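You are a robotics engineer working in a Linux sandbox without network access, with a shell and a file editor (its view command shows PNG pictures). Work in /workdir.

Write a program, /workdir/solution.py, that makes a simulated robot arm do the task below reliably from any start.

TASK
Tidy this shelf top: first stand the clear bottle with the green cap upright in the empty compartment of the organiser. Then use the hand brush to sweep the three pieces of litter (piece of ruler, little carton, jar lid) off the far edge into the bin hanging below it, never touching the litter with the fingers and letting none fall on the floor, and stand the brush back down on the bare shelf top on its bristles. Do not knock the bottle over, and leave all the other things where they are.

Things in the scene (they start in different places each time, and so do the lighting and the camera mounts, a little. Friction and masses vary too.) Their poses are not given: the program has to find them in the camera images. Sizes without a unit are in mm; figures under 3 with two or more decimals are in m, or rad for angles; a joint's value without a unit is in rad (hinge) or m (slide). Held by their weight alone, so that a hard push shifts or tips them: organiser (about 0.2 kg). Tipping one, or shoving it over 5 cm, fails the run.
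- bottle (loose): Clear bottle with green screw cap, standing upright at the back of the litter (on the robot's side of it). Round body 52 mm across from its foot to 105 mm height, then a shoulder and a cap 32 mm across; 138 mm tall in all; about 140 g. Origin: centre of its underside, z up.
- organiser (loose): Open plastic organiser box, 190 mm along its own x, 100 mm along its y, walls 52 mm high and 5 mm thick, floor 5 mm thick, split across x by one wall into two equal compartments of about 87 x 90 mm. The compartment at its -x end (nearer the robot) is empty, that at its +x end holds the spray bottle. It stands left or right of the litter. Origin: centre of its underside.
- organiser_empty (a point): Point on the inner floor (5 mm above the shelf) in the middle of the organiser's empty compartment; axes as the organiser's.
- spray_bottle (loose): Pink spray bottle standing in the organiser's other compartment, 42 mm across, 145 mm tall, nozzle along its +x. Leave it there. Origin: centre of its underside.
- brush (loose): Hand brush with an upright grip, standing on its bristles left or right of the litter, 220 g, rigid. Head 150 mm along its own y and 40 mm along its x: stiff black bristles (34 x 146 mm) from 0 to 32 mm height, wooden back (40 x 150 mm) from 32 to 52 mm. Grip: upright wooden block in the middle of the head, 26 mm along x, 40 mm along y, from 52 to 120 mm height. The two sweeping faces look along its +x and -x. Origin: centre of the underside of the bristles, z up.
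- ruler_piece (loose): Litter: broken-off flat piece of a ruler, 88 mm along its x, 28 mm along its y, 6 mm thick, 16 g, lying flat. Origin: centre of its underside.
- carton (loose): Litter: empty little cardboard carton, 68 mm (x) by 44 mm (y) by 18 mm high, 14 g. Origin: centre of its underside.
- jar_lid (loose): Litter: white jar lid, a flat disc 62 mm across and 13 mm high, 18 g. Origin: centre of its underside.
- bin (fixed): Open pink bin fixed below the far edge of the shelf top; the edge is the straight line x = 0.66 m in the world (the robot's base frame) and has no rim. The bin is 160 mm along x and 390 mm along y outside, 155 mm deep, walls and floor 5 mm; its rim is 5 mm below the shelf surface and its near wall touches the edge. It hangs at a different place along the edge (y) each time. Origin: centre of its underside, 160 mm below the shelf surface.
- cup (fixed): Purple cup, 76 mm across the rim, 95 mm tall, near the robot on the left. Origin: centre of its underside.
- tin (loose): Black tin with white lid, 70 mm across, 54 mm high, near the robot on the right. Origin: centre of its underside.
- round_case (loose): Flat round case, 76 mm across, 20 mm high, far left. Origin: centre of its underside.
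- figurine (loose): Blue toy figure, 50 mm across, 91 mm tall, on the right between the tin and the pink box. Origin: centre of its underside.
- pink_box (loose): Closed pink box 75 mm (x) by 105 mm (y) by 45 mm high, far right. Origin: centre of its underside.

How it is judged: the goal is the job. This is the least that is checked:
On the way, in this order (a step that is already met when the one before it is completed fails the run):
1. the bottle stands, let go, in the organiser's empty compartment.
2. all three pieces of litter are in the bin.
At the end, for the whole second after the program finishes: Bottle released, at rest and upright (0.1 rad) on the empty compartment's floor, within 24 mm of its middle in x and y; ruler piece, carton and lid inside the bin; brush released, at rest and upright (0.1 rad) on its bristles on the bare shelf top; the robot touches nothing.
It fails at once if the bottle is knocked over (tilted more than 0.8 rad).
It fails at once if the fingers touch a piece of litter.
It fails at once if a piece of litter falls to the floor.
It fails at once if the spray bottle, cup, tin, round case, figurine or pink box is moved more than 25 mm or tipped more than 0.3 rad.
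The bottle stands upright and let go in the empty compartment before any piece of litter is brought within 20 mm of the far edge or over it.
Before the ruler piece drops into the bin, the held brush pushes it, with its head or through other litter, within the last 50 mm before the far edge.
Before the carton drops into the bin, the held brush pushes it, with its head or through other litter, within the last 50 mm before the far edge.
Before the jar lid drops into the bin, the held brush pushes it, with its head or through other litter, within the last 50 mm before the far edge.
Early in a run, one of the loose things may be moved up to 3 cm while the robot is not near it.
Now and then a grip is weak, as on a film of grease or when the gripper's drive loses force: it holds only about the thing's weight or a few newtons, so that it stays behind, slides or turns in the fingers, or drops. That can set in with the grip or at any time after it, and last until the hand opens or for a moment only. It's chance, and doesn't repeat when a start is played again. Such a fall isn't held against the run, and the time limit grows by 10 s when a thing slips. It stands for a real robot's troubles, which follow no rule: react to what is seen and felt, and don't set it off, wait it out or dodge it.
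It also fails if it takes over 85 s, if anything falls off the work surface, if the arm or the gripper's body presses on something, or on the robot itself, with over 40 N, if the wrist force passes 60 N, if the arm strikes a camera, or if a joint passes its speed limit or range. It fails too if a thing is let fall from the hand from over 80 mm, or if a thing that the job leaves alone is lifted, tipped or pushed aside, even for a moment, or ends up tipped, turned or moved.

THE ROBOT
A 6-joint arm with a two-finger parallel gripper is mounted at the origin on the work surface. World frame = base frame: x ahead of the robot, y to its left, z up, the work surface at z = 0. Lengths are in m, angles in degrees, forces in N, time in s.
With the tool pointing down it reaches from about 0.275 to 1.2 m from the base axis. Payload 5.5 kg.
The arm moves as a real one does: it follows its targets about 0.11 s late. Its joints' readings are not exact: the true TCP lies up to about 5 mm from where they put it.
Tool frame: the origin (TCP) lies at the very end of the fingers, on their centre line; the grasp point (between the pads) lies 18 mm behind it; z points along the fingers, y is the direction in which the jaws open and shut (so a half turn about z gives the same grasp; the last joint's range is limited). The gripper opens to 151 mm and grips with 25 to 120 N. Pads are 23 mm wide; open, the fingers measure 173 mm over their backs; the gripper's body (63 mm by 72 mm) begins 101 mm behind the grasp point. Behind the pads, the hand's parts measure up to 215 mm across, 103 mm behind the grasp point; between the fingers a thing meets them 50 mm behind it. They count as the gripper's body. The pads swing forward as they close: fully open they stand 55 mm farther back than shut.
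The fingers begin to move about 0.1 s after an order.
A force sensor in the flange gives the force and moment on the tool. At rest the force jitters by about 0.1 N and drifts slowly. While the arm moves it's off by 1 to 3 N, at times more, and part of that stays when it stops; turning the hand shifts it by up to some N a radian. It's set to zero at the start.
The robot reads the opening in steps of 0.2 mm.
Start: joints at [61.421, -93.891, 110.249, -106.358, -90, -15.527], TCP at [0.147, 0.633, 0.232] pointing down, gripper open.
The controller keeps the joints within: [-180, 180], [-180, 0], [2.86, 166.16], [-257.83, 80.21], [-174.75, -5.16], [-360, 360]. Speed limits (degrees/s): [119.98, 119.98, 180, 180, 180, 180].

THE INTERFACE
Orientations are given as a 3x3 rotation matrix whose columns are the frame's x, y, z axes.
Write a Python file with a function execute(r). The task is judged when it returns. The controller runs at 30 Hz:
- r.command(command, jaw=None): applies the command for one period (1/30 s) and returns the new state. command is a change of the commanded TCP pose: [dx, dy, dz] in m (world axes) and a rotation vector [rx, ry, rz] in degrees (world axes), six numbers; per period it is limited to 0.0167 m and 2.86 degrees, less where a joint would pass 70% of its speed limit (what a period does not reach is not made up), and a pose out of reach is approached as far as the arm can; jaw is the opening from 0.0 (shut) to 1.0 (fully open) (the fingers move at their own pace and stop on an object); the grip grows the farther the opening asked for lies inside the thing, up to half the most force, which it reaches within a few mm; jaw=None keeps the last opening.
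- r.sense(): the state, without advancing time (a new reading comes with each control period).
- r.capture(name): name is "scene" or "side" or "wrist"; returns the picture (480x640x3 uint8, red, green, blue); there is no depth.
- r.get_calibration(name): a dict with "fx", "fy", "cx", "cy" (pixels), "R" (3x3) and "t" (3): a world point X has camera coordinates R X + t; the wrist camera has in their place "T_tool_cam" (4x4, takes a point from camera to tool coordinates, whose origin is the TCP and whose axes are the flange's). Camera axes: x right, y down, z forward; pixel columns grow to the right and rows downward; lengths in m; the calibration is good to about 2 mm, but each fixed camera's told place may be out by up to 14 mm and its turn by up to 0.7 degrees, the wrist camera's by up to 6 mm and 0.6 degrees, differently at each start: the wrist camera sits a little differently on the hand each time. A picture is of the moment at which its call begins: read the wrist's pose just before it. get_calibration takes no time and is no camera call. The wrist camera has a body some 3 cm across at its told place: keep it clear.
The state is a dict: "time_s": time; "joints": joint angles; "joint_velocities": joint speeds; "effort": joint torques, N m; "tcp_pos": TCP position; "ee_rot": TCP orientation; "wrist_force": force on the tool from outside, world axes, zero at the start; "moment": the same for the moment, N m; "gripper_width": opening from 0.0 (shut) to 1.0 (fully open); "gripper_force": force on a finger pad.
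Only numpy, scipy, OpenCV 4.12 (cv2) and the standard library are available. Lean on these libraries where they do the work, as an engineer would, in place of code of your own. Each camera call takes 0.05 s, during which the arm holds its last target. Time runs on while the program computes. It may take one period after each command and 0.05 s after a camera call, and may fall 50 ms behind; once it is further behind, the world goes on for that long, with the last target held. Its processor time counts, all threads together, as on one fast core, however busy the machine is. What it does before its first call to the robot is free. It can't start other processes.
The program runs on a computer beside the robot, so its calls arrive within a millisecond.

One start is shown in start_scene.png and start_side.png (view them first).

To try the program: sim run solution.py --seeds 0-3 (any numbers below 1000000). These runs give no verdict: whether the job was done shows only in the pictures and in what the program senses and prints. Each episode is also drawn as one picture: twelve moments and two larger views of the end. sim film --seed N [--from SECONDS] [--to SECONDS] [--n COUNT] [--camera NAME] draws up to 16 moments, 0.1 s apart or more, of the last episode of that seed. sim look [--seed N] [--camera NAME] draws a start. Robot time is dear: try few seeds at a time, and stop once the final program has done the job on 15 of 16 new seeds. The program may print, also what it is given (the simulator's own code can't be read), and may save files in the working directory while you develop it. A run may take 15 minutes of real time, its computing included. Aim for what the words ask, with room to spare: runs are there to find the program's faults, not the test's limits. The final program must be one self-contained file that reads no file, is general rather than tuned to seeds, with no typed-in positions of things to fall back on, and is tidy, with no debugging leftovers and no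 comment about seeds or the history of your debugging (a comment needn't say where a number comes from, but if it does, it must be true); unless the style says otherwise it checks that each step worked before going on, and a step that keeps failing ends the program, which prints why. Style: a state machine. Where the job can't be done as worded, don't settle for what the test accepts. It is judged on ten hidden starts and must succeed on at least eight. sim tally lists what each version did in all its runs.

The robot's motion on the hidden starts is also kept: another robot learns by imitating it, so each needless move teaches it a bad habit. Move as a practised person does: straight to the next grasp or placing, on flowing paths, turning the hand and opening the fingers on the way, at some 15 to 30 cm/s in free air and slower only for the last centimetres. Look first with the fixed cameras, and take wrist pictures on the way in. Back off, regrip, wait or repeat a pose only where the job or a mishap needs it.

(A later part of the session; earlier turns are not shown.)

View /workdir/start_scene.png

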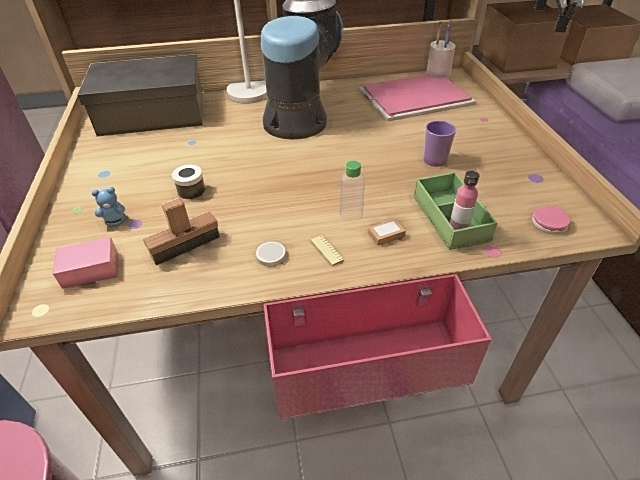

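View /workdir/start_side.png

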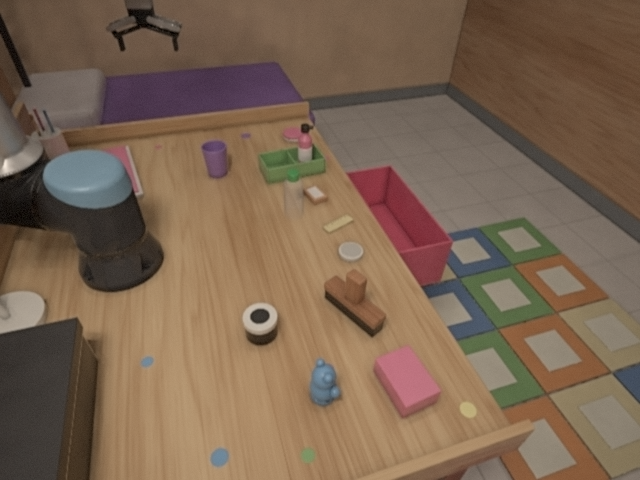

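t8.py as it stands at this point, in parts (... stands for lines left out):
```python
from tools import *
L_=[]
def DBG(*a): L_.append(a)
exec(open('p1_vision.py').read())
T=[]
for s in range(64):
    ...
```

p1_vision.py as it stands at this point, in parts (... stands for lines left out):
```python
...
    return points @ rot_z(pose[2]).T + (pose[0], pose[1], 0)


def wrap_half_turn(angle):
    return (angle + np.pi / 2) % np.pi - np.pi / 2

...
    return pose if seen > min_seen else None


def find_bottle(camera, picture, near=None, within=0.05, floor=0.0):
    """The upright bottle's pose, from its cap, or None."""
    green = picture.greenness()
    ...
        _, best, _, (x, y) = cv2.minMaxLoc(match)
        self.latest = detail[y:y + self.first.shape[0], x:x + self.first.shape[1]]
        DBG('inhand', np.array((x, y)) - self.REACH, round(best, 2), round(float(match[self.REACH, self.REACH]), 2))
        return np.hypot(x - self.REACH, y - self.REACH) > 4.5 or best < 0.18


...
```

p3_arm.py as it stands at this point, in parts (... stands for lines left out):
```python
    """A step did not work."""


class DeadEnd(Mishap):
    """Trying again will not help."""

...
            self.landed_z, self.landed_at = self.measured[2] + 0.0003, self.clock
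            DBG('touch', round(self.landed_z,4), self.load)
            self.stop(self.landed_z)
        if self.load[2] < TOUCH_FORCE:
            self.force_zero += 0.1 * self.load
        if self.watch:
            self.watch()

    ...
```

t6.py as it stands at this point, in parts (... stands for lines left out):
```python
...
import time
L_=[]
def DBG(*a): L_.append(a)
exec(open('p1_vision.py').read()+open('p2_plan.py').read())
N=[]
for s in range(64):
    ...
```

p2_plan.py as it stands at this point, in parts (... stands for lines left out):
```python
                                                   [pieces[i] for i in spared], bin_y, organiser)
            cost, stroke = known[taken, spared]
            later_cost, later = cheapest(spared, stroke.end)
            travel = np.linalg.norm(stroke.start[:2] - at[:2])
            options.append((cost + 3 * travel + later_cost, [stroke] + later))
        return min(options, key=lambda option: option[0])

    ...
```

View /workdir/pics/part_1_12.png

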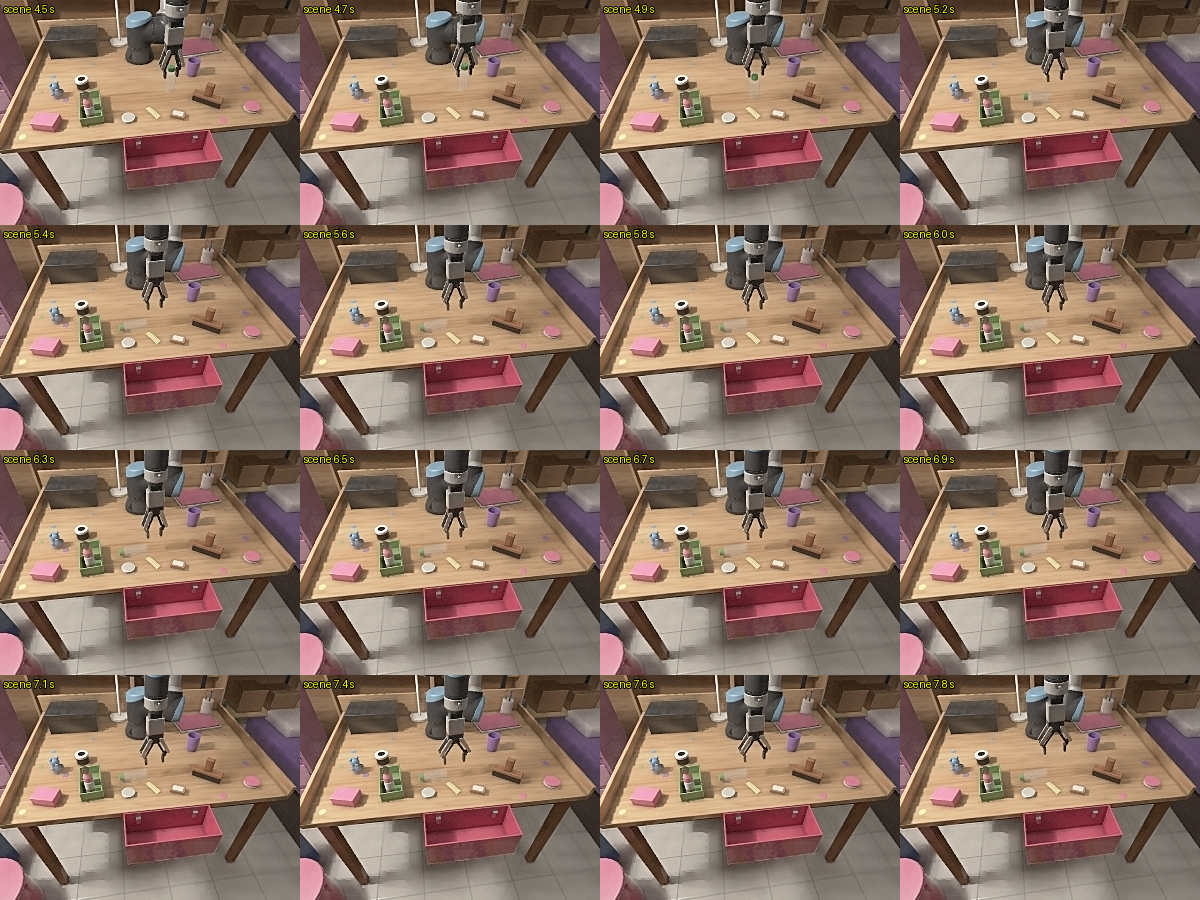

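```bash
cd /workdir; python3 - <<'E'
def sub(s,a,b):
    assert a in s, a
    return s.replace(a,b)
s=open('p1_vision.py').read()
s=sub(s,"best < 0.18","best < 0.3")
s=sub(s,"within=0.05, floor","within=0.06, floor")
open('p1_vision.py','w').write(s)
s=open('p3_arm.py').read()
s=sub(s,"        if self.load[2] < TOUCH_FORCE:\n            self.force_zero += 0.1 * self.load\n","        self.force_zero += (0.1 if self.load[2] < TOUCH_FORCE else 0.03) * self.load\n")
s=sub(s,'''class DeadEnd''','''class Lost(Mishap):
    """The thing has left the fingers."""


class DeadEnd''') if 0 else s
open('p3_arm.py','w').write(s)
s=open('p4_job.py').read()
s=sub(s,"        if self.held and arm.width > thing.size - 0.007:\n","        if self.held and not self.hand_is_empty():\n            arm.watch = self.stop_if_empty\n")
s=sub(s,"    def see_grip(self):",'''    def hand_is_empty(self):
        return self.arm.width < self.held_width - 0.002

    def stop_if_empty(self):
        if self.hand_is_empty():
            self.arm.stop()

    def see_grip(self):''')
s=sub(s,'''        arm = self.arm
        if arm.state["gripper_force"] < FIRM_GRIP or abs(arm.width - self.held_width) > 0.003:
            raise Mishap(f"the grip on the {self.thing.name} gave way")
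        arm.check_bump()''','''        if self.arm.state["gripper_force"] < FIRM_GRIP or self.hand_is_empty():
            raise Mishap(f"the grip on the {self.thing.name} gave way")
        self.arm.check_bump()''')
s=sub(s,'''        view = self.scene_view()
        hand = [''','''        view = self.scene_view()
        organiser = self.poses["organiser"]
        self.refresh("organiser", find_organiser, view)
        hand = [''')
s=sub(s,'''        changed = any(kind not in self.litter or np.linalg.norm(piece.pose[:2] - self.litter[kind].pose[:2]) > 0.008
                      for kind, piece in seen.items())
''','''        changed = distance(organiser, self.poses["organiser"]) > 0.01 or any(
            kind not in self.litter or distance(piece.pose, self.litter[kind].pose) > 0.008
            for kind, piece in seen.items())
''')
s=sub(s,'''        arm.goal[2] += BRISTLE_GAP
''','''        arm.goal[2] = self.standing_z + BRISTLE_GAP
''')
s=sub(s,"arm.goal[2] += 0.0002","arm.goal[2] = min(arm.goal[2] + 0.0002, self.standing_z + 3 * BRISTLE_GAP)")
a=s.index("        if (self.refresh(thing.name, thing.find, self.wrist_view())\n                and np"); b=s.index("def execute")
s=s[:a]+'''        if (distance(self.poses[thing.name], arm.measured) < 0.1
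                and self.refresh(thing.name, thing.find, self.wrist_view())
                and distance(self.poses[thing.name], arm.measured) < 0.012):
            return fetch                # still between the fingers
        self.rise()
        self.find_again(thing)
        self.approach(thing, overlap=0)
        return fetch


'''+s[b:]
s=sub(s,"    def compartment(self):",'''    def find_again(self, thing):
        """Locate a dropped thing.  Only an upright bottle's cap puts it at the same place
        for both fixed cameras."""
        view = self.scene_view()
        if not self.refresh(thing.name, thing.find, view):
            pose = thing.find(*view)
            if pose is None:
                raise Mishap(f"the {thing.name} is not standing anywhere in sight")
            self.poses[thing.name] = pose
        if thing is THE_BOTTLE:
            side = Camera.told(self.robot.get_calibration("side")), Picture(self.arm.capture("side")[0])
            if not (find_bottle(*side, self.poses["bottle"]) is not None
                    or distance(self.poses["bottle"], self.arm.measured) < 0.07):
                raise Mishap("the bottle is not standing upright")

    def compartment(self):''')
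s=s.replace("np.linalg.norm(cap[:2] - self.compartment()[:2])","distance(cap, self.compartment())").replace("np.linalg.norm(inside - here) < np.linalg.norm(spot - here)","distance(inside, here) < distance(spot, here)").replace("np.linalg.norm(spot - arm.goal[:2])","distance(spot, arm.goal)")
open('p4_job.py','w').write(s)
s=open('p1_vision.py').read()
s=sub(s,"def wrap_half_turn",'''def distance(a, b):
    """Between two poses or points, seen from above."""
    return np.hypot(a[0] - b[0], a[1] - b[1])


def wrap_half_turn''')
open('p1_vision.py','w').write(s)
s=open('p2_plan.py').read()
s=sub(s,'''            travel = np.linalg.norm(stroke.start[:2] - at[:2])
            options.append((cost + 3 * travel + later_cost''','''            options.append((cost + 3 * distance(stroke.start, at) + later_cost''')
open('p2_plan.py','w').write(s)
E
cat > t10.py <<'E'
from tools import *
def DBG(*a): pass
exec(open('p1_vision.py').read())
o=[]
for s in range(64):
    d=load(s);P=Picture(d['scene']); sc=SceneCalibration(Camera.told(d['scene_cal'])); sc.see_bin(P)
    b=find_bottle(sc.camera,P); c=find_bottle(Camera.told(d['side_cal']),Picture(d['side']),b)
    o.append(None if c is None else round(distance(b,c)*1e3))
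print(o)
E
python3 t10.py
cat > build.sh <<'E'
cat p1_vision.py p2_plan.py p3_arm.py p4_job.py | grep -v '^ *DBG(' > solution.py
E
bash build.sh; grep -n DBG solution.py; awk 'length>110{print FILENAME": "FNR": "length}' solution.py; cat solution.py | sed -n 1,500p
```

```bash
cd /workdir; sed -n '590,$p' solution.py
```

```text
[10, 19, 10, None, 84, 14, 13, 102, 19, 18, 17, 19, 19, 10, None, 11, 17, None, 17, 4, 11, 21, 4, None, 24, None, None, 18, None, 8, 7, 20, 14, 15, 7, 18, 7, 15, 27, None, None, 5, 23, 23, None, None, 15, 7, None, 7, 31, 14, 10, None, None, 21, 10, 4, None, 15, 12, None, 19, 16]
solution.py: 281: 120
solution.py: 289: 116
solution.py: 1126: 113
"""Tidy the shelf top: bottle into the organiser, then litter into the bin with the brush.

The job is a state machine (class Job).  Things are found by fitting their known shapes
to the pictures; the hand moves by overlapping smooth moves, so that paths flow and can
be corrected on the way.  Units: m, rad, s, N.  A pose on the shelf is (x, y, yaw).
"""
import itertools
from collections import Counter, namedtuple

import cv2
import numpy as np
from scipy.optimize import least_squares
from scipy.spatial.transform import Rotation

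cv2.setNumThreads(1)


# ---------------------------------------------------------------- shapes

def box(sx, sy, z0, z1):
    return np.array(list(itertools.product((-sx / 2, sx / 2), (-sy / 2, sy / 2), (z0, z1))))


def cylinder(radius, z0, z1):
    angles = np.linspace(0, 2 * np.pi, 20, endpoint=False)
    return np.array([(radius * np.cos(a), radius * np.sin(a), z) for a in angles for z in (z0, z1)])


EDGE_X = 0.66
BIN_X = EDGE_X + 0.08
BIN_HALF_WIDTH = 0.19
BOTTLE_RADIUS, BOTTLE_HEIGHT = 0.026, 0.138
CAP_Z = 0.129
WALL_HEIGHT, FLOOR_Z = 0.052, 0.005
COMPARTMENT_X = -0.04625
BRISTLE_HALF_DEPTH, BRISTLE_HALF_WIDTH = 0.017, 0.073
JAW_SPAN = 0.151

# A shape is a list of convex parts, each given by its corners.
CAP = [cylinder(0.016, 0.120, BOTTLE_HEIGHT)]
BOTTLE = [cylinder(BOTTLE_RADIUS, 0, 0.115)] + CAP
ORGANISER = [box(0.19, 0.10, 0, WALL_HEIGHT)]
SPRAY_BOTTLE = cylinder(0.026, 0, 0.15) - (COMPARTMENT_X, 0, 0)     # in the organiser's frame
BRISTLES = [box(0.034, 0.146, 0, 0.032)]
BRUSH_WOOD = [box(0.04, 0.15, 0.032, 0.052), box(0.026, 0.04, 0.052, 0.12)]
BRUSH = BRISTLES + BRUSH_WOOD
BIN = [box(0.16, 0.39, -0.16, -0.005)]
LITTER_SIZE = {"ruler": (0.088, 0.028, 0.006), "carton": (0.068, 0.044, 0.018),
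               "lid": (0.062, 0.062, 0.013)}
# Length and width of the patch that find_litter sees of each piece (the carton's is its label).
PALE_PATCH = {"ruler": (0.082, 0.024), "carton": (0.047, 0.028), "lid": (0.054, 0.051)}

Piece = namedtuple("Piece", "kind pose")
# How a shape shows in a picture: `cue` is higher on it than around it, by `min_step` at its
# outline, except where the parts in `cover` stand in front of it.
Layer = namedtuple("Layer", "cue shape min_step cover", defaults=(0.025, []))


def rot_z(yaw):
    c, s = np.cos(yaw), np.sin(yaw)
    return np.array([[c, -s, 0], [s, c, 0], [0, 0, 1]])


def place(points, pose):
    return points @ rot_z(pose[2]).T + (pose[0], pose[1], 0)


def distance(a, b):
    """Between two poses or points, seen from above."""
    return np.hypot(a[0] - b[0], a[1] - b[1])


def wrap_half_turn(angle):
    return (angle + np.pi / 2) % np.pi - np.pi / 2


# ---------------------------------------------------------------- vision

class Camera:
    """Pinhole camera: a point X has camera coordinates R X + t."""

    def __init__(self, K, R, t):
        self.K, self.R, self.t = K, np.asarray(R, float), np.asarray(t, float)

    @staticmethod
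    def told(cal):
        """A fixed camera in the world frame, the wrist camera in the tool frame."""
        K = np.array([[cal["fx"], 0, cal["cx"]], [0, cal["fy"], cal["cy"]], [0, 0, 1]])
        if "T_tool_cam" in cal:
            T = np.linalg.inv(cal["T_tool_cam"])
            return Camera(K, T[:3, :3], T[:3, 3])
        return Camera(K, cal["R"], cal["t"])

    def nudged(self, d):
        """The camera shifted by d[:3] and turned by d[3:], both along its own axes."""
        turn = Rotation.from_rotvec(d[3:6]).as_matrix()
        return Camera(self.K, turn @ self.R, turn @ (self.t - d[:3]))

    def carried(self, position, rotation):
        """The camera in the world when its own frame stands at the given pose."""
        R = self.R @ rotation.T
        return Camera(self.K, R, self.t - R @ position)

    def project(self, points):
        p = (points @ self.R.T + self.t) @ self.K.T
        return p[..., :2] / p[..., 2:]

    def to_plane(self, pixel, z):
        origin = -self.R.T @ self.t
        ray = self.R.T @ np.linalg.solve(self.K, (pixel[0], pixel[1], 1.0))
        return (origin + ray * (z - origin[2]) / ray[2])[:2]


class Picture:
    """Colour cues.  The log ratios `red` and `blue` hardly change in shadow."""
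    LOG = np.log(np.arange(256, dtype=np.float32) + 12)

    def __init__(self, rgb):
        self.rgb = cv2.GaussianBlur(rgb, (3, 3), 0.7)
        red, green, blue = cv2.split(cv2.LUT(self.rgb, self.LOG))
        self.light = green
        self.red = red - green
        self.blue = blue - green

    def greenness(self):
        return np.clip(-np.maximum(self.red, self.blue), -0.2, 0.1)

    def pinkness(self):
        return np.clip(np.minimum(self.red - 0.3, self.blue), -0.15, 0.15)

    def mix(self, *weights):
        """A linear blend of red, green and blue: blur does not shift its edges."""
        return cv2.transform(self.rgb.astype(np.float32), np.array([weights]) / 255)


def blobs(mask, min_area):
    """(area, centre, pixels) of each patch, the largest first."""
    count, labels, stats, centres = cv2.connectedComponentsWithStats(mask.astype(np.uint8))
    found = []
    for i in range(1, count):
        x, y, w, h, area = stats[i]
        if area >= min_area:
            rows, cols = np.nonzero(labels[y:y + h, x:x + w] == i)
            found.append((area, centres[i], np.c_[cols + x, rows + y]))
    return sorted(found, key=lambda blob: -blob[0])


def silhouette(camera, shape, pose, size=(480, 640), origin=(0, 0)):
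    mask = np.zeros(size, np.uint8)
    for part in shape:
        pixels = (camera.project(place(part, pose)) - origin) * 16
        cv2.fillConvexPoly(mask, cv2.convexHull(pixels.round().astype(np.int32)), 1, shift=4)
    return mask


def outline(camera, shape, pose, cover=()):
    """Points of the shape that lie on its outline, and the outward normals in the picture."""
    hulls = []
    for part in (*shape, *cover):
        pixels = camera.project(place(part, pose))
        order = cv2.convexHull(pixels.astype(np.float32), returnPoints=False)[:, 0]
        side = np.roll(pixels[order], -1, 0) - pixels[order]
        length = np.linalg.norm(side, axis=1) + 1e-9
        hulls.append((part[order], pixels[order], side[:, ::-1] * (1, -1) / length[:, None], length))
    points, normals = [], []
    for hull in hulls[:len(shape)]:
        corners, _, normal, length = hull
        counts = np.ceil(length / max(2.0, length.sum() / 100)).astype(int)
        index = np.repeat(np.arange(len(counts)), counts)
        along = np.concatenate([(np.arange(n) + 0.5) / n for n in counts])[:, None]
        p = corners[index] * (1 - along) + np.roll(corners, -1, 0)[index] * along
        beyond = camera.project(place(p, pose)) + normal[index]
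        free = np.ones(len(p), bool)
        for other in hulls:
            if other is not hull:
                free &= ((beyond[:, None] - other[1]) * other[2]).sum(2).max(1) > 0.5
        points.append(p[free])
        normals.append(normal[index][free])
    return np.vstack(points), np.vstack(normals)


def find_steps(cue, pixels, normals, reach):
    """Along each normal: where the cue falls most steeply, and by how much."""
    offsets = np.arange(-reach - 1, reach + 1.01, 0.5)
    grid = (pixels[:, None] + offsets[:, None] * normals[:, None]).astype(np.float32)
    profile = cv2.remap(cue, grid, None, cv2.INTER_LINEAR, borderMode=cv2.BORDER_REPLICATE)
    fall = profile[:, :-4] - profile[:, 4:]
    offsets = offsets[2:-2]
    peak = fall.max(1)
    near = np.abs(offsets - offsets[fall.argmax(1)][:, None]) <= 1.5
    weight = near * np.maximum(fall - 0.5 * peak[:, None], 1e-9)
    shift = (weight * offsets).sum(1) / weight.sum(1)
    return pixels + shift[:, None] * normals, peak


def fit_outline(camera, layers, pose, reaches=(6, 3, 2), turns=True):
    """Pull the outlines onto the cues' edges: (pose, share of the outlines seen there)."""
    pose = np.array(pose, float)
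    free = np.eye(3)[:3 if turns else 2] * 1e-4
    for reach in reaches:
        rows = [np.zeros((0, 2 + len(free)))]
        for layer in layers:
            points, normals = outline(camera, layer.shape, pose, layer.cover)
            pixels = camera.project(place(points, pose))
            in_view = np.all((pixels > 0) & (pixels < layer.cue.shape[::-1]), axis=1)
            points, normals, pixels = points[in_view], normals[in_view], pixels[in_view]
            if len(points):
                edges, step = find_steps(layer.cue, pixels, normals, reach)
                moved = [camera.project(place(points, pose + d)) for d in free]
                rows.append(np.column_stack([step > layer.min_step] + [
                    ((p - pixels) * normals).sum(1) for p in [edges] + moved]))
        rows = np.vstack(rows)
        seen, gap, J = rows[:, 0], rows[:, 1], rows[:, 2:]
        if seen.sum() < 12:
            return pose, 0.0
        weight = seen
        for _ in range(4):
            change = np.linalg.lstsq(J * weight[:, None], gap * weight, rcond=None)[0]
            miss = gap - J @ change
            weight = seen / np.sqrt(1 + (miss / max(0.7, reach / 4)) ** 2)
        if np.abs(J @ change).max() > 3 * reach:
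            return pose, 0.0
        pose += change @ free
    return pose, float(np.mean(seen * (np.abs(miss) < 0.6 * reach)))


def search(camera, layers, centre, radius, yaws, shrink):
    """For each yaw the pose within `radius` pixels of `centre` whose silhouettes stand out
    most, the best first.  The picture is searched at 1/shrink of its size."""
    corners = np.vstack([part for layer in layers for part in layer.shape])
    height = corners[:, 2].mean()
    middle = camera.project(np.array([centre[0], centre[1], height]))
    extent = max(np.abs(camera.project(place(corners, (*centre, yaw))) - middle).max() for yaw in yaws)
    small = Camera(np.diag([1 / shrink, 1 / shrink, 1]) @ camera.K, camera.R, camera.t)
    half, radius = int(extent / shrink) + 5, int(radius / shrink)
    size, origin = (2 * half + 1,) * 2, middle / shrink - half
    to_picture = np.c_[np.eye(2), origin - radius] * shrink
    windows = [cv2.warpAffine(layer.cue, to_picture, (2 * (half + radius) + 1,) * 2,
                              flags=cv2.INTER_LINEAR | cv2.WARP_INVERSE_MAP,
                              borderMode=cv2.BORDER_REPLICATE) for layer in layers]
    results = []
    for yaw in yaws:
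        scores = 0
        for layer, window in zip(layers, windows):
            inside = silhouette(small, layer.shape, (*centre, yaw), size, origin)
            inside[silhouette(small, layer.cover, (*centre, yaw), size, origin) > 0] = 0
            ring = cv2.dilate(inside, np.ones((7, 7), np.uint8)) - inside
            kernel = inside - ring * (inside.sum() / max(ring.sum(), 1))
            scores = scores + cv2.matchTemplate(window, kernel.astype(np.float32), cv2.TM_CCORR)
        _, score, _, where = cv2.minMaxLoc(scores)
        results.append((score, yaw, where))
    return [np.r_[camera.to_plane(middle + (np.array(where) - radius) * shrink, height), yaw]
            for _, yaw, where in sorted(results, reverse=True)]


def on_shelf(point):
    """Within the part of the shelf top where the job's things can stand."""
    return 0.28 < point[0] < EDGE_X and abs(point[1]) < 0.48


def pixels_across(camera, point, z, length):
    return length * camera.K[0, 0] / (camera.R @ (point[0], point[1], z) + camera.t)[2]


def best_fit(fits, min_seen):
    pose, seen = max(fits, key=lambda fit: fit[1], default=(None, 0))
    return pose if seen > min_seen else None


def find_bottle(camera, picture, near=None, within=0.06, floor=0.0):
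    """The upright bottle's pose, from its cap, or None."""
    green = picture.greenness()
    cap = [CAP[0] + (0, 0, floor)]
    centres = [near[:2]] if near is not None else [
        camera.to_plane(centre, CAP_Z) for area, centre, _ in blobs(green > 0, 40) if area < 500]
    centres = list(filter(on_shelf, centres))
    if not centres:
        return None
    scale = 1 + int(pixels_across(camera, centres[0], CAP_Z, 0.032) / 30)
    layers = [Layer(picture.mix(-1.25, 1, 0), cap)]
    guesses = [search(camera, [Layer(green + layers[0].cue, cap)], centre, pixels_across(camera, centre, CAP_Z, within),
                      [0], scale)[0] for centre in centres]
    fits = [fit_outline(camera, layers, guess, (3 + scale, 2 + scale, 1 + scale), turns=False)
            for guess in guesses]

    def is_green_spot(pose):
        inside = silhouette(camera, cap, pose)
        near_by, around = (cv2.dilate(inside, np.ones((n, n), np.uint8)) for n in (7, 13))
        return inside.any() and np.mean(green[inside > 0] > 0) > 0.25 and np.mean(green[around > near_by] > 0) < 0.2

    return best_fit([fit for fit in fits if is_green_spot(fit[0])], 0.45)


def search_shelf(camera, layers, keep):
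    """The best few guesses for each stretch of the shelf."""
    yaws = np.radians(np.arange(-60, 61, 10))
    return [guess for y in np.arange(-0.36, 0.37, 0.12) for guess in search(
        camera, layers, (EDGE_X - 0.16, y), pixels_across(camera, (EDGE_X, y), 0, 0.08), yaws, 2)[:keep]]


def find_organiser(camera, picture, near=None):
    coarse, fine = [Layer(picture.greenness(), ORGANISER)], [Layer(picture.mix(-1, 1, 0), ORGANISER, 0.018)]
    guesses = search_shelf(camera, coarse, 1) if near is None else search(
        camera, coarse, near[:2], 24, near[2] + np.radians([-16, -8, 0, 8, 16]), 2)[:2]
    return best_fit([fit_outline(camera, fine, guess) for guess in guesses], 0.55)


def find_brush(camera, picture, near=None):
    """The upright brush's pose, from its reddish wood and black bristles, or None."""
    wood = np.clip(picture.red - 2 * np.maximum(picture.blue + 0.1, 0), 0.1, 0.6)
    black = -0.3 * (picture.light + picture.red + 2 * np.maximum(-picture.red, 0))
    layers = [Layer(wood, BRUSH_WOOD, 0.015), Layer(black, BRISTLES, 0.04, BRUSH_WOOD)]
    if near is None:
        guesses = search_shelf(camera, layers, 4)
        scale = 2
    else:
        radius = pixels_across(camera, near, 0.05, 0.045)
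        scale = 2 + int(radius / 30)
        yaws = near[2] + np.radians(np.arange(-21, 22, 7))
        guesses = [near] + search(camera, layers, near[:2], radius, yaws, scale)[:3]
    pose = best_fit([fit_outline(camera, layers, guess, (2 * scale, scale + 1, scale + 1))
                     for guess in guesses], 0.45)
    return None if pose is None else np.r_[pose[:2], wrap_half_turn(pose[2])]


def find_litter(camera, picture, hidden):
    """The pieces on the shelf, by kind.  All three are less red than the wood around them.

    `hidden` lists the (shape, pose) of things that must not be taken for litter.
    """
    res, x0, y0, z = 0.002, 0.40, -0.30, 0.01
    size = (300, int((EDGE_X - 0.008 - x0) / res))
    plane = np.array([[0, res, x0], [res, 0, y0], [0, 0, z], [0, 0, 1]])
    H = camera.K @ np.c_[camera.R, camera.t] @ plane

    def from_above(image):
        return cv2.warpPerspective(image, H, size, flags=cv2.INTER_LINEAR | cv2.WARP_INVERSE_MAP)

    covered = sum(silhouette(camera, shape, pose) for shape, pose in hidden)
    covered = from_above(cv2.dilate(covered, np.ones((7, 7), np.uint8))) > 0

    def against_wood(cue, gain):
        top = cv2.GaussianBlur(from_above(cue), (0, 0), 1.0)
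        top -= np.median(top[~covered])
        top[covered] = 0
        wood = cv2.medianBlur(np.clip(top * gain + 128, 0, 255).astype(np.uint8), 61)
        return top - (wood.astype(np.float32) - 128) / gain

    pale, blue, light = -against_wood(picture.red, 400), against_wood(picture.blue, 300), \
        against_wood(picture.light, 100)
    mask = ((pale > 0.032) & (light > -0.45) & ~covered).astype(np.uint8)
    beside_cover = cv2.dilate(covered.astype(np.uint8), np.ones((5, 5), np.uint8)) > 0
    found = []
    for _, _, pixels in blobs(cv2.morphologyEx(mask, cv2.MORPH_OPEN, np.ones((5, 5), np.uint8)), 90):
        values = pale[pixels[:, 1], pixels[:, 0]]
        contrast = np.percentile(values, 80)
        cols, rows = pixels[values > 0.6 * contrast].T
        points = np.c_[rows, cols] * res + (x0, y0)
        variances, axes = np.linalg.eigh(np.cov(points.T))
        width, length = np.sqrt(12 * np.abs(variances))
        white = blue[rows, cols].mean() > 0.6 * contrast
        kind = "lid" if width > 0.041 else "carton" if white and length < 0.064 else "ruler"
        misfit = np.abs((length, width) - np.array(PALE_PATCH[kind])).max()
        doubtful = contrast < 0.07 or beside_cover[rows, cols].any()
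        whole = contrast > 0.048 and misfit < (0.007 if doubtful else 0.013)
        overhanging = contrast > 0.07 and rows.max() >= size[1] - 2 and width > 0.016 and misfit < 0.045
        if not (whole or overhanging):
            continue
        centre = camera.to_plane(camera.project(np.r_[points.mean(0), z]), LITTER_SIZE[kind][2] - 0.002)
        found.append((contrast, Piece(kind, np.r_[centre, np.arctan2(axes[1, 1], axes[0, 1])])))
    return {piece.kind: piece for _, piece in sorted(found, key=lambda entry: entry[0])}


class InHandView:
    """Tells from wrist pictures whether the held thing still sits where it was gripped."""
    REACH = 24

    def __init__(self, image, camera, top, pose):
        pixels = camera.project(place(top, pose))
        (x0, y0), (x1, y1) = pixels.min(0).astype(int), pixels.max(0).astype(int)
        self.window = np.s_[max(y0 - self.REACH, 0):y1 + self.REACH, max(x0 - self.REACH, 0):x1 + self.REACH]
        self.first = self.latest = self.detail(image)[self.REACH:-self.REACH, self.REACH:-self.REACH]

    def detail(self, image):
        """Fine edges and grain only, evened out, so that passing shadows do not count."""
        logs = cv2.GaussianBlur(cv2.LUT(image[self.window], Picture.LOG), (0, 0), 1.0)
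        return np.tanh((logs - cv2.GaussianBlur(logs, (0, 0), 1.6)) / 0.015)

    def has_moved(self, image):
        detail = self.detail(image)
        match = np.maximum(*(cv2.matchTemplate(detail, pattern, cv2.TM_CCOEFF_NORMED)
                             for pattern in (self.first, self.latest)))
        _, best, _, (x, y) = cv2.minMaxLoc(match)
        self.latest = detail[y:y + self.first.shape[0], x:x + self.first.shape[1]]
        return np.hypot(x - self.REACH, y - self.REACH) > 4.5 or best < 0.3


class SceneCalibration:
    """Corrects the scene camera's told pose with the bin, whose size and x are known,
    and with points that the wrist camera has measured.  Also gives the bin's y."""
    # Spread of the unknowns: the camera's shift and turn, and the bin's x as the arm reckons it.
    PRIOR = np.array([0.007] * 3 + [0.006] * 3 + [0.003])

    def __init__(self, told):
        self.told = self.camera = told
        self.unknowns = np.zeros(8)
        self.marks = []
        self.bin_edges = None

    @property
    def bin_y(self):
        return self.unknowns[7]

    def see_bin(self, picture):
        cue = picture.pinkness()
        patches = [self.told.to_plane(centre, -0.06) for _, centre, _ in blobs(cue > 0, 5000)]
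        centre = next((p for p in patches if abs(p[0] - BIN_X) < 0.1 and abs(p[1]) < 0.4), None)
        if centre is None:
            return False
        self.unknowns[7] = search(self.told, [Layer(cue, BIN)], (BIN_X, centre[1]), 30, [0], 2)[0][1]
        cue = picture.mix(1, -2, 1)
        for reach in (14, 5, 3):
            pose = (BIN_X + self.unknowns[6], self.bin_y, 0)
            points, normals = outline(self.camera, BIN, pose)
            edges, step = find_steps(cue, self.camera.project(place(points, pose)), normals, reach)
            seen = step > 0.03
            if seen.mean() < 0.5:
                return False
            self.bin_edges = points[seen], normals[seen], edges[seen]
            self.solve()
        return True

    def add_mark(self, seen_at, true_at, z):
        """What this camera put at `seen_at` really stands at `true_at`."""
        self.marks.append((np.r_[true_at[:2], z], self.camera.project(np.r_[seen_at[:2], z])))
        self.solve()

    def solve(self):
        points, normals, edges = self.bin_edges

        def residuals(u):
            camera = self.told.nudged(u[:6])
            miss = ((camera.project(points + (BIN_X + u[6], u[7], 0)) - edges) * normals).sum(1)
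            marks = [2 * (camera.project(point) - pixel) for point, pixel in self.marks]
            return np.concatenate([np.arctan(miss) / 1.5, u[:7] / self.PRIOR, *marks])

        self.unknowns = least_squares(residuals, self.unknowns, x_scale=0.01, method="lm",
                                      max_nfev=80, ftol=1e-4).x
        self.camera = self.told.nudged(self.unknowns[:6])


def calibrate_wrist(told, picture):
    """Correct the wrist camera's place on the hand from the tips of the fully open pads."""
    tip_z, half = -0.057, 0.0115
    sides = []
    for s in (-1, 1):
        y = s * JAW_SPAN / 2
        corners = np.array([(half, y + s * 0.011, tip_z), (half, y, tip_z), (-half, y, tip_z),
                            (-half, y, tip_z - 0.008)])
        sides += [(a, b, (0, y + s * 0.004, tip_z - 0.006)) for a, b in zip(corners, corners[1:])]
    points, normals = [], []
    for a, b, inner in sides:
        pa, pb, pi = told.project(np.array([a, b, inner]))
        normal = (pb - pa)[::-1] * (1, -1) / np.linalg.norm(pb - pa)
        points.append(np.linspace(a, b, 14)[1:-1])
        normals += [normal * np.sign(normal @ (pa - pi))] * 12
    points, normals = np.vstack(points), np.array(normals)
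    cue = -(picture.light + picture.red)

    shifts = np.array(list(itertools.product(np.linspace(-0.01, 0.01, 21), repeat=3)))
    pixels = told.project(points + shifts[:, None]).astype(np.float32)
    inside, outside = (cv2.remap(cue, pixels + np.float32(d * normals), None, cv2.INTER_LINEAR)
                       for d in (-4, 4))
    pixels = pixels[np.minimum(inside - outside, 0.6).sum(1).argmax()]
    prior = np.array([0.003] * 3 + [0.005] * 3)
    nudge = np.zeros(6)
    for reach in (9, 4, 3):
        edges, step = find_steps(cue, pixels, normals, reach)

        def residuals(d):
            miss = ((told.nudged(d).project(points) - edges) * normals).sum(1)
            return np.r_[miss * (step > 0.1) / 2, d / prior / 2]

        fit = least_squares(residuals, nudge, x_scale=0.01, loss="soft_l1", ftol=1e-3)
        nudge = fit.x
        pixels = told.nudged(nudge).project(points)
    agree = np.mean((step > 0.1) & (np.abs(fit.fun[:-6]) < 1))
    return told.nudged(nudge) if agree > 0.5 else told


# ---------------------------------------------------------------- planning the strokes

# A straight push: the brush's pose at its start and end, and the kinds of litter it takes.
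Stroke = namedtuple("Stroke", "start end kinds")


def footprint(piece):
    length, width, _ = LITTER_SIZE[piece.kind]
    shape = cylinder(length / 2, 0, 0) if piece.kind == "lid" else box(length, width, 0, 0)
    return place(shape, piece.pose)[:, :2]
```

```text
    for corners in obstacles:
        relative = (corners - spots[:, None]) @ axes
        free &= (np.maximum(relative.min(1), -relative.max(1)) > np.add(half_size, 0.01)).any(1)
    return spots[np.argmin(np.linalg.norm(spots - near, axis=1) + ~free)]


# ---------------------------------------------------------------- motion

PERIOD, CAPTURE_TIME, ARM_LAG = 1 / 30, 0.05, 0.11
MAX_STEP, MAX_TURN = 0.0165, np.radians(2.8)
TURN_RATE = np.radians(65)
TOUCH_FORCE, BUMP_FORCE, FIRM_GRIP = 4.0, 18.0, 45.0

Move = namedtuple("Move", "start cruise ramp delta")


class Mishap(Exception):
    """A step did not work."""


class DeadEnd(Mishap):
    """Trying again will not help."""


def share_done(move, time):
    """Progress of a move whose speed rises and falls along half cosines."""
    def ramped(t):
        inside = min(max(t, 0), move.ramp)
        return (inside - np.sin(np.pi * inside / move.ramp) * move.ramp / np.pi) / 2 + max(t - move.ramp, 0)

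    t = time - move.start
    return (ramped(t) - ramped(t - move.cruise)) / move.cruise


class Arm:
    """Drives the downward-pointing hand, whose pose is (x, y, z, yaw), by a sum of moves."""

    def __init__(self, robot):
        self.robot = robot
        self.state = robot.sense()
        self.pose = self.measured
        self.goal = self.pose.copy()
        self.moves = []
        self.clock = self.ends_at = 0.0
        self.opening = JAW_SPAN
        self.force_zero = np.array(self.state["wrist_force"])
        self.landing = False                # a descent is waiting for its touch
        self.landing_from, self.landed_z, self.landed_at = 0.0, None, -np.inf
        self.watch = None                   # called after each period; may raise a Mishap

    @property
    def measured(self):
        rotation = self.state["ee_rot"]
        return np.r_[self.state["tcp_pos"], np.arctan2(rotation[1, 0], rotation[0, 0])]

    @property
    def width(self):
        return self.state["gripper_width"] * JAW_SPAN

    @property
    def load(self):
        """The wrist force without the sensor's wandering offset."""
        return self.state["wrist_force"] - self.force_zero

    def move(self, speed, xy=None, z=None, yaw=None, overlap=0.0, ramp=0.3):
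        """Queue a straight move that begins `overlap` seconds before the others end."""
        target = self.goal.copy()
        for index, value in ((slice(2), xy), (2, z), (3, yaw)):
            if value is not None:
                target[index] = value
        delta = target - self.goal
        cruise = max(np.linalg.norm(delta[:3]) / speed, abs(delta[3]) / TURN_RATE, ramp)
        move = Move(max(self.clock, self.ends_at - overlap), cruise, ramp, delta)
        self.moves.append(move)
        self.goal = target
        self.ends_at = max(self.ends_at, move.start + cruise + ramp)

    def correct(self, xy=None, z=None, yaw=None, ramp=0.17):
        """Bend the moves under way towards a better goal, starting now."""
        self.move(0.12, xy, z, yaw, overlap=np.inf, ramp=ramp)

    def stop(self, z=None):
        """Drop the queued moves; with z, also take the hand straight back to that height."""
        self.moves, self.goal, self.ends_at = [], self.pose.copy(), self.clock
        self.landing = False
        if z is not None:
            self.goal[2] = z

    def tick(self):
        self.clock += PERIOD
        self.moves = [m for m in self.moves if m.start + m.cruise + m.ramp > self.clock]
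        step = self.goal - sum(m.delta * (1 - share_done(m, self.clock)) for m in self.moves) - self.pose
        step /= max(1, np.linalg.norm(step[:3]) / MAX_STEP, abs(step[3]) / MAX_TURN)
        self.state = self.robot.command([*step[:3], 0, 0, np.degrees(step[3])], self.opening / JAW_SPAN)
        self.pose = self.pose + step
        if self.landing and self.load[2] > TOUCH_FORCE and self.landing_from < self.clock:
            self.landed_z, self.landed_at = self.measured[2] + 0.0003, self.clock
            self.stop(self.landed_z)
        self.force_zero += (0.1 if self.load[2] < TOUCH_FORCE else 0.03) * self.load
        if self.watch:
            self.watch()

    def run(self, leave=0.0):
        """Follow the queued moves until `leave` seconds of them remain."""
        while self.clock < self.ends_at - leave:
            self.tick()

    def wait(self, seconds):
        for _ in range(round(seconds / PERIOD)):
            self.tick()

    def capture(self, name):
        """(picture, state).  The path runs ahead around the pause, so the speed stays even."""
        self.clock += CAPTURE_TIME / 2
        self.tick()
        state, image = self.robot.sense(), self.robot.capture(name)
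        self.clock += CAPTURE_TIME / 2
        return image, state

    def check_bump(self):
        if np.linalg.norm(self.load) > BUMP_FORCE and self.clock > self.landed_at + 0.2:
            self.stop(self.measured[2] + 0.002)
            self.goal[:2] = self.measured[:2]
            raise Mishap("the hand met something")

    def grip(self, size):
        """Wait until the closing fingers press firmly on something of this size."""
        for _ in range(24):
            self.tick()
            if self.state["gripper_force"] > FIRM_GRIP:
                self.wait(2 * PERIOD)
                break
        self.force_zero = np.array(self.state["wrist_force"])
        if abs(self.width - size) > 0.006:
            raise Mishap(f"the fingers closed to {self.width * 1000:.0f} mm")
        if self.state["gripper_force"] < FIRM_GRIP:
            raise Mishap("the grip is weak")

    def release(self, size, opening):
        """Open the fingers; returns once they are well off a thing of this size."""
        self.watch = None
        self.opening = opening
        for _ in range(45):
            if self.width > size + 0.006:
                self.force_zero = np.array(self.state["wrist_force"])
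                self.watch = self.check_bump
                return
            self.tick()
        raise Mishap("the fingers do not open")

    def lower(self, z, overlap, doubt=0.0):
        """Queue a descent that stops at a touch, expected at hand height z or up to `doubt` above."""
        self.move(0.13, z=min(z + doubt + 0.002, self.goal[2]), overlap=overlap, ramp=0.2)
        self.landing, self.landing_from, self.landed_z = True, self.moves[-1].start + 0.15, None
        self.move(0.024 if doubt else 0.012, z=z - 0.006, overlap=0.12, ramp=0.08)

    def await_touch(self):
        """Follow the descent: the hand's height where the held thing landed, or None."""
        while self.landing and self.clock < self.ends_at + ARM_LAG:
            self.tick()
        self.landing = False
        return self.landed_z


# ---------------------------------------------------------------- the job

FREE_SPEED, CARRY_SPEED, SWEEP_SPEED = 0.28, 0.22, 0.15
TRAVEL_Z = 0.18
BOTTLE_LIFT = WALL_HEIGHT + 0.018
BRUSH_LIFT = 0.03                   # the bristles pass over the litter
BRISTLE_GAP = 0.001
MAX_SLIDE = 0.027                   # how far a thing can slide down and still be held
MAX_FAILURES, MAX_STROKES = 5, 9

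# size: across the jaws; top: the part watched in the hand; half_size: of its footprint.
Thing = namedtuple("Thing", "name find grasp_z size opening top half_size")
THE_BOTTLE = Thing("bottle", find_bottle, 0.078, 0.052, 0.085, CAP[0] * (1.15, 1.15, 1), (0.026, 0.026))
THE_BRUSH = Thing("brush", find_brush, 0.068, 0.026, 0.06, box(0.018, 0.046, 0.095, 0.12), (0.02, 0.075))
HAND_ON_BRUSH = BRUSH + [box(0.09, 0.05, 0.06, 0.3)]


class Job:
    """The state machine.  A state does one step, checks it and returns the next state.

    survey > fetch_bottle > place_bottle > leave_bottle > fetch_brush > position_brush
    > (sweep > position_brush, while there is litter) > release_brush > final_check.
    A Mishap in any of them leads to recover.
    """

    def __init__(self, robot):
        self.robot = robot
        self.arm = Arm(robot)
        self.arm.watch = self.arm.check_bump
        self.calibration = None
        self.poses = {}
        self.litter = {}
        self.strokes, self.strokes_made = [], []
        self.swept = []                 # kinds in the latest stroke, not yet seen to be gone
        self.thing = None               # what the hand is working with
        self.held = False
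        self.hand_turn = {"bottle": 0.0}    # the hand's yaw less the thing's

    def run(self):
        state, failures = self.survey, Counter()
        while state:
            try:
                state = state()
            except Mishap as mishap:
                print(f"{state.__name__}: {mishap}")
                failures[state] += 1
                if failures[state] >= MAX_FAILURES or isinstance(mishap, DeadEnd):
                    print(f"Giving up in {state.__name__}: {mishap}")
                    if self.held:
                        self.put_down()
                        self.rise()
                    return
                state = self.recover if self.thing else self.survey

    # ------------------------------------------------------------ looking

    def scene_view(self):
        return self.calibration.camera, Picture(self.arm.capture("scene")[0])

    def wrist_view(self):
        image, state = self.arm.capture("wrist")
        return self.wrist.carried(state["tcp_pos"], state["ee_rot"]), Picture(image)

    def refresh(self, name, find, view):
        """Look for a thing near where it was last seen; True if it is there."""
        pose = find(*view, self.poses[name])
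        if pose is not None:
            self.poses[name] = pose
        return pose is not None

    def find_again(self, thing):
        """Locate a dropped thing.  Only an upright bottle's cap puts it at the same place
        for both fixed cameras."""
        view = self.scene_view()
        if not self.refresh(thing.name, thing.find, view):
            pose = thing.find(*view)
            if pose is None:
                raise Mishap(f"the {thing.name} is not standing anywhere in sight")
            self.poses[thing.name] = pose
        if thing is THE_BOTTLE:
            side = Camera.told(self.robot.get_calibration("side")), Picture(self.arm.capture("side")[0])
            if not (find_bottle(*side, self.poses["bottle"]) is not None
                    or distance(self.poses["bottle"], self.arm.measured) < 0.07):
                raise Mishap("the bottle is not standing upright")

    def compartment(self):
        return place(np.array([COMPARTMENT_X, 0, 0]), self.poses["organiser"])

    def bottle_is_stowed(self, view):
        self.refresh("organiser", find_organiser, view)
        cap = find_bottle(*view, self.compartment(), within=0.03, floor=FLOOR_Z)
        return cap is not None and distance(cap, self.compartment()) < 0.026

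    def look_at_litter(self):
        """Update the litter.  A piece counts as gone once it is swept and no longer seen.

        True if anything differs from what the planned strokes expect.
        """
        view = self.scene_view()
        organiser = self.poses["organiser"]
        self.refresh("organiser", find_organiser, view)
        hand = [part + (0, 0, self.arm.measured[2] - THE_BRUSH.grasp_z) for part in HAND_ON_BRUSH]
        seen = find_litter(*view, [(hand, self.pose_in_hand()), self.organiser_outline()])
        for kind in self.swept:
            del self.litter[kind]
        self.swept = []
        changed = distance(organiser, self.poses["organiser"]) > 0.01 or any(
            kind not in self.litter or distance(piece.pose, self.litter[kind].pose) > 0.008
            for kind, piece in seen.items())
        self.litter.update(seen)
        return changed

    def reckon_pushed_litter(self):
        """After a broken-off stroke, its pieces lie against the brush or have gone over."""
        for kind in self.swept:
            piece = self.litter.pop(kind)
            ahead = rot_z(self.pushed_to[2])[:, 0]
            face = self.pushed_to[:2] @ ahead[:2] + BRISTLE_HALF_DEPTH
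            pose = piece.pose + ahead * max(0, face - (footprint(piece) @ ahead[:2]).min())
            if pose[0] < EDGE_X + 0.015:
                self.litter[kind] = Piece(kind, pose)
        self.swept = []

    def organiser_outline(self):
        return ORGANISER + [SPRAY_BOTTLE], self.poses["organiser"]

    # ------------------------------------------------------------ holding

    def approach(self, thing, overlap):
        """Queue the flight to above the thing, turning and setting the fingers on the way."""
        self.thing = thing
        pose = self.poses[thing.name]
        self.arm.move(FREE_SPEED, pose[:2], TRAVEL_Z, self.hand_yaw(pose), overlap, ramp=0.45)

    def hand_yaw(self, pose):
        """Jaws across the brush's grip; for the round bottle, across the organiser."""
        along = self.poses["organiser"] if self.thing is THE_BOTTLE else pose
        return along[2] + self.hand_turn[self.thing.name]

    def pose_in_hand(self):
        x, y, _, yaw = self.arm.measured
        return np.array([x, y, wrap_half_turn(yaw - self.hand_turn[self.thing.name])])

    def descend_and_close(self):
        """Aim with the wrist camera on the way in, come down and start closing."""
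        arm, thing = self.arm, self.thing
        arm.opening = thing.opening
        arm.run(leave=0.45)
        if not self.refresh(thing.name, thing.find, self.wrist_view()):
            arm.run()
            if not (self.refresh(thing.name, thing.find, self.wrist_view())
                    or self.refresh(thing.name, thing.find, self.scene_view())):
                raise Mishap(f"the {thing.name} is not where it was")
        pose = self.poses[thing.name]
        arm.correct(pose[:2], yaw=self.hand_yaw(pose))
        arm.move(0.18, z=thing.grasp_z, overlap=0.35)
        arm.run(leave=0.13)
        arm.watch = None
        arm.opening = thing.size - 0.01

    def take_hold(self):
        arm, thing = self.arm, self.thing
        arm.grip(thing.size)
        image, state = arm.capture("wrist")
        camera = self.wrist.carried(state["tcp_pos"], state["ee_rot"])
        self.in_hand = InHandView(image, camera, thing.top, self.pose_in_hand())
        self.held, self.held_width, self.standing_z = True, arm.width, arm.measured[2]
        arm.watch = self.feel_grip

    def feel_grip(self):
        if self.arm.state["gripper_force"] < FIRM_GRIP or self.hand_is_empty():
            raise Mishap(f"the grip on the {self.thing.name} gave way")
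        self.arm.check_bump()

    def hand_is_empty(self):
        return self.arm.width < self.held_width - 0.002

    def stop_if_empty(self):
        if self.hand_is_empty():
            self.arm.stop()

    def see_grip(self):
        if self.in_hand.has_moved(self.arm.capture("wrist")[0]):
            raise Mishap(f"the {self.thing.name} slid in the fingers")

    def carry(self, leave):
        """Follow the moves until `leave` seconds remain, with a glance at the grip now and then."""
        arm = self.arm
        remaining = arm.ends_at - arm.clock
        glances = max(1, round((remaining - leave) / 0.45))
        for mark in np.linspace(remaining, leave, glances + 1)[1:]:
            arm.run(leave=mark + PERIOD + CAPTURE_TIME)
            self.see_grip()

    def let_go(self):
        self.held = False
        self.arm.release(self.thing.size, self.thing.opening)

    def rise(self):
        self.arm.move(0.24, z=TRAVEL_Z)
        self.arm.run()

    def put_down(self):
        """After a mishap: stand what is still in the hand on the nearest free place."""
        arm, thing = self.arm, self.thing
        arm.watch = None
        if arm.moves:
            arm.stop()
        self.reckon_pushed_litter()
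        if self.held and not self.hand_is_empty():
            arm.watch = self.stop_if_empty
            obstacles = [footprint(piece) for piece in self.litter.values()]
            obstacles.append(place(ORGANISER[0], self.poses["organiser"])[:, :2])
            here = arm.goal[:2]
            spot = bare_spot(here, self.pose_in_hand()[2], thing.half_size, obstacles)
            inside = self.compartment()[:2]
            into_organiser = thing is THE_BOTTLE and distance(inside, here) < distance(spot, here)
            if not (into_organiser and self.stand_at(inside, self.standing_z + FLOOR_Z)):
                self.stand_at(spot, self.standing_z)
        self.let_go()

    def stand_at(self, spot, z):
        """Lower a thing that may have slid down; False, and up again, if it lands far too high."""
        arm = self.arm
        if distance(spot, arm.goal) > 0.002:
            arm.move(0.15, spot, ramp=0.15)
        arm.lower(z, overlap=0.1, doubt=MAX_SLIDE)
        landed = arm.await_touch()
        blocked = landed is not None and landed > z + MAX_SLIDE + 0.01
        if blocked:
            arm.move(0.1, z=landed + 0.015)
            arm.run()
        return not blocked

    # ------------------------------------------------------------ states

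    def survey(self):
        """Calibrate the cameras and find everything, before moving."""
        told = {name: Camera.told(self.robot.get_calibration(name)) for name in ("scene", "wrist")}
        self.wrist = calibrate_wrist(told["wrist"], Picture(self.robot.capture("wrist")))
        self.calibration = SceneCalibration(told["scene"])
        picture = Picture(self.robot.capture("scene"))
        if not self.calibration.see_bin(picture):
            raise Mishap("the bin is not in sight")
        camera = self.calibration.camera
        for name, find in (("bottle", find_bottle), ("organiser", find_organiser), ("brush", find_brush)):
            self.poses[name] = find(camera, picture)
            if self.poses[name] is None:
                raise Mishap(f"the {name} is not in sight")
        self.litter = find_litter(camera, picture, [(BOTTLE, self.poses["bottle"]),
                                                    (BRUSH, self.poses["brush"]), self.organiser_outline()])
        # The wrist camera leads on the way from the organiser to the brush.
        self.hand_turn["brush"] = np.copysign(np.pi / 2, self.poses["brush"][1] - self.poses["organiser"][1])
        self.approach(THE_BOTTLE, overlap=0)
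        return self.fetch_bottle

    def fetch_bottle(self):
        self.descend_and_close()
        self.arm.run()
        camera, picture = self.scene_view()
        in_scene = find_bottle(camera, picture, self.poses["bottle"], within=0.03)
        if in_scene is not None and not self.calibration.marks:
            self.calibration.add_mark(in_scene, self.poses["bottle"], CAP_Z)
        self.take_hold()
        self.refresh("organiser", find_organiser, (self.calibration.camera, picture))
        return self.place_bottle

    def place_bottle(self):
        arm = self.arm
        arm.move(0.17, z=self.standing_z + BOTTLE_LIFT, ramp=0.35)
        arm.wait(0.25)
        self.see_grip()
        arm.move(CARRY_SPEED, self.compartment()[:2], overlap=0.42, ramp=0.4)
        if arm.ends_at - arm.clock > 1.3:
            self.carry(leave=1.0)
        arm.run(leave=0.85)
        self.refresh("organiser", find_organiser, self.scene_view())
        arm.correct(self.compartment()[:2])
        self.carry(leave=0.33)
        arm.lower(self.standing_z + FLOOR_Z, overlap=0.3)
        arm.wait(0.3)
        self.see_grip()
        landed = arm.await_touch()
        if landed is None or landed > self.standing_z + FLOOR_Z + 0.005:
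            raise Mishap("the bottle did not land on the compartment's floor")
        self.poses["bottle"] = self.compartment()
        self.let_go()
        return self.leave_bottle

    def leave_bottle(self):
        """Set off for the brush, and check on the way that the bottle stands in its place."""
        arm = self.arm
        arm.move(0.25, z=TRAVEL_Z)
        clear_at = arm.ends_at + 0.15
        self.approach(THE_BRUSH, overlap=0.42)
        arm.wait(clear_at - arm.clock)
        view = self.scene_view()
        if not self.bottle_is_stowed(view):
            arm.wait(0.3)
            if not self.bottle_is_stowed(self.scene_view()):
                self.thing = THE_BOTTLE
                raise Mishap("the bottle is not standing in the compartment")
        arm.tick()
        if self.refresh("brush", find_brush, view):
            arm.correct(self.poses["brush"][:2], yaw=self.hand_yaw(self.poses["brush"]), ramp=0.4)
        return self.fetch_brush

    def fetch_brush(self):
        self.descend_and_close()
        self.arm.run()
        self.look_at_litter()
        self.plan()
        self.take_hold()
        self.parking = self.poses["brush"]
        return self.position_brush

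    def plan(self):
        self.strokes = plan_strokes(list(self.litter.values()), self.calibration.bin_y,
                                    self.poses["organiser"], self.arm.goal)

    def position_brush(self):
        """Bring the brush down behind the next piece, or on the lane it has just cleared."""
        arm = self.arm
        target = self.strokes[0].start if self.strokes else self.parking
        arm.move(0.15, z=self.standing_z + BRUSH_LIFT, overlap=0.1, ramp=0.2)
        arm.move(CARRY_SPEED, target[:2], yaw=self.hand_yaw(target), overlap=0.25)
        arm.wait(0.3)
        self.see_grip()
        self.carry(leave=0.25)
        arm.lower(self.standing_z, overlap=0.2)
        arm.wait(0.25)
        if self.look_at_litter():
            arm.stop()
            self.plan()
            return self.position_brush
        landed = arm.await_touch()
        if landed is None or landed > self.standing_z + 0.004:
            raise Mishap("the bristles did not land flat on the shelf")
        self.standing_z, self.parking = landed, target
        return self.sweep if self.strokes else self.release_brush

    def sweep(self):
        """One stroke, the bristles skimming the shelf and giving way where they press."""
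        arm = self.arm
        if len(self.strokes_made) >= MAX_STROKES:
            raise DeadEnd("the litter will not go into the bin")
        stroke = self.strokes.pop(0)
        self.strokes_made.append(stroke)
        self.swept, self.pushed_to = stroke.kinds, stroke.start
        arm.goal[2] = self.standing_z + BRISTLE_GAP
        arm.move(SWEEP_SPEED, stroke.end[:2], overlap=np.inf, ramp=0.25)
        arm.wait(0.2)
        glance_at = arm.ends_at - 0.7
        while arm.clock < arm.ends_at - 0.1:
            if arm.load[2] > TOUCH_FORCE:
                arm.goal[2] = min(arm.goal[2] + 0.0002, self.standing_z + 3 * BRISTLE_GAP)
            if arm.clock > glance_at:
                glance_at = np.inf
                self.see_grip()
            arm.tick()
            self.pushed_to = np.r_[arm.pose[:2], stroke.end[2]]
        self.pushed_to = stroke.end
        return self.position_brush

    def release_brush(self):
        self.poses["brush"] = self.pose_in_hand()
        self.let_go()
        self.rise()
        return self.final_check

    def final_check(self):
        view = self.scene_view()
        if not (self.refresh("brush", find_brush, view) or self.refresh("brush", find_brush, self.wrist_view())):
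            raise Mishap("the brush is not standing on its bristles")
        self.litter = find_litter(*view, [(BRUSH, self.poses["brush"]), self.organiser_outline()])
        if self.litter:
            raise Mishap("there is still litter on the shelf")
        missed = set(LITTER_SIZE).difference(*(stroke.kinds for stroke in self.strokes_made))
        if missed:
            raise DeadEnd(f"never found the {' or the '.join(sorted(missed))}")
        if not self.bottle_is_stowed(view):
            raise DeadEnd("the bottle is no longer standing in its compartment")
        print("Done.")
        return None

    def recover(self):
        """Put the thing down, find it again and go back to gripping it."""
        arm, thing = self.arm, self.thing
        was_held = self.held
        self.put_down()
        arm.wait(0.15)
        if was_held:
            self.poses[thing.name] = self.pose_in_hand()
        if thing is THE_BOTTLE and self.bottle_is_stowed(self.scene_view()):
            return self.leave_bottle
        if thing is THE_BRUSH and was_held and not self.litter:
            return self.release_brush
        fetch = self.fetch_bottle if thing is THE_BOTTLE else self.fetch_brush
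        if (distance(self.poses[thing.name], arm.measured) < 0.1
                and self.refresh(thing.name, thing.find, self.wrist_view())
                and distance(self.poses[thing.name], arm.measured) < 0.012):
            return fetch                # still between the fingers
        self.rise()
        self.find_again(thing)
        self.approach(thing, overlap=0)
        return fetch


def execute(r):
    Job(r).run()
```

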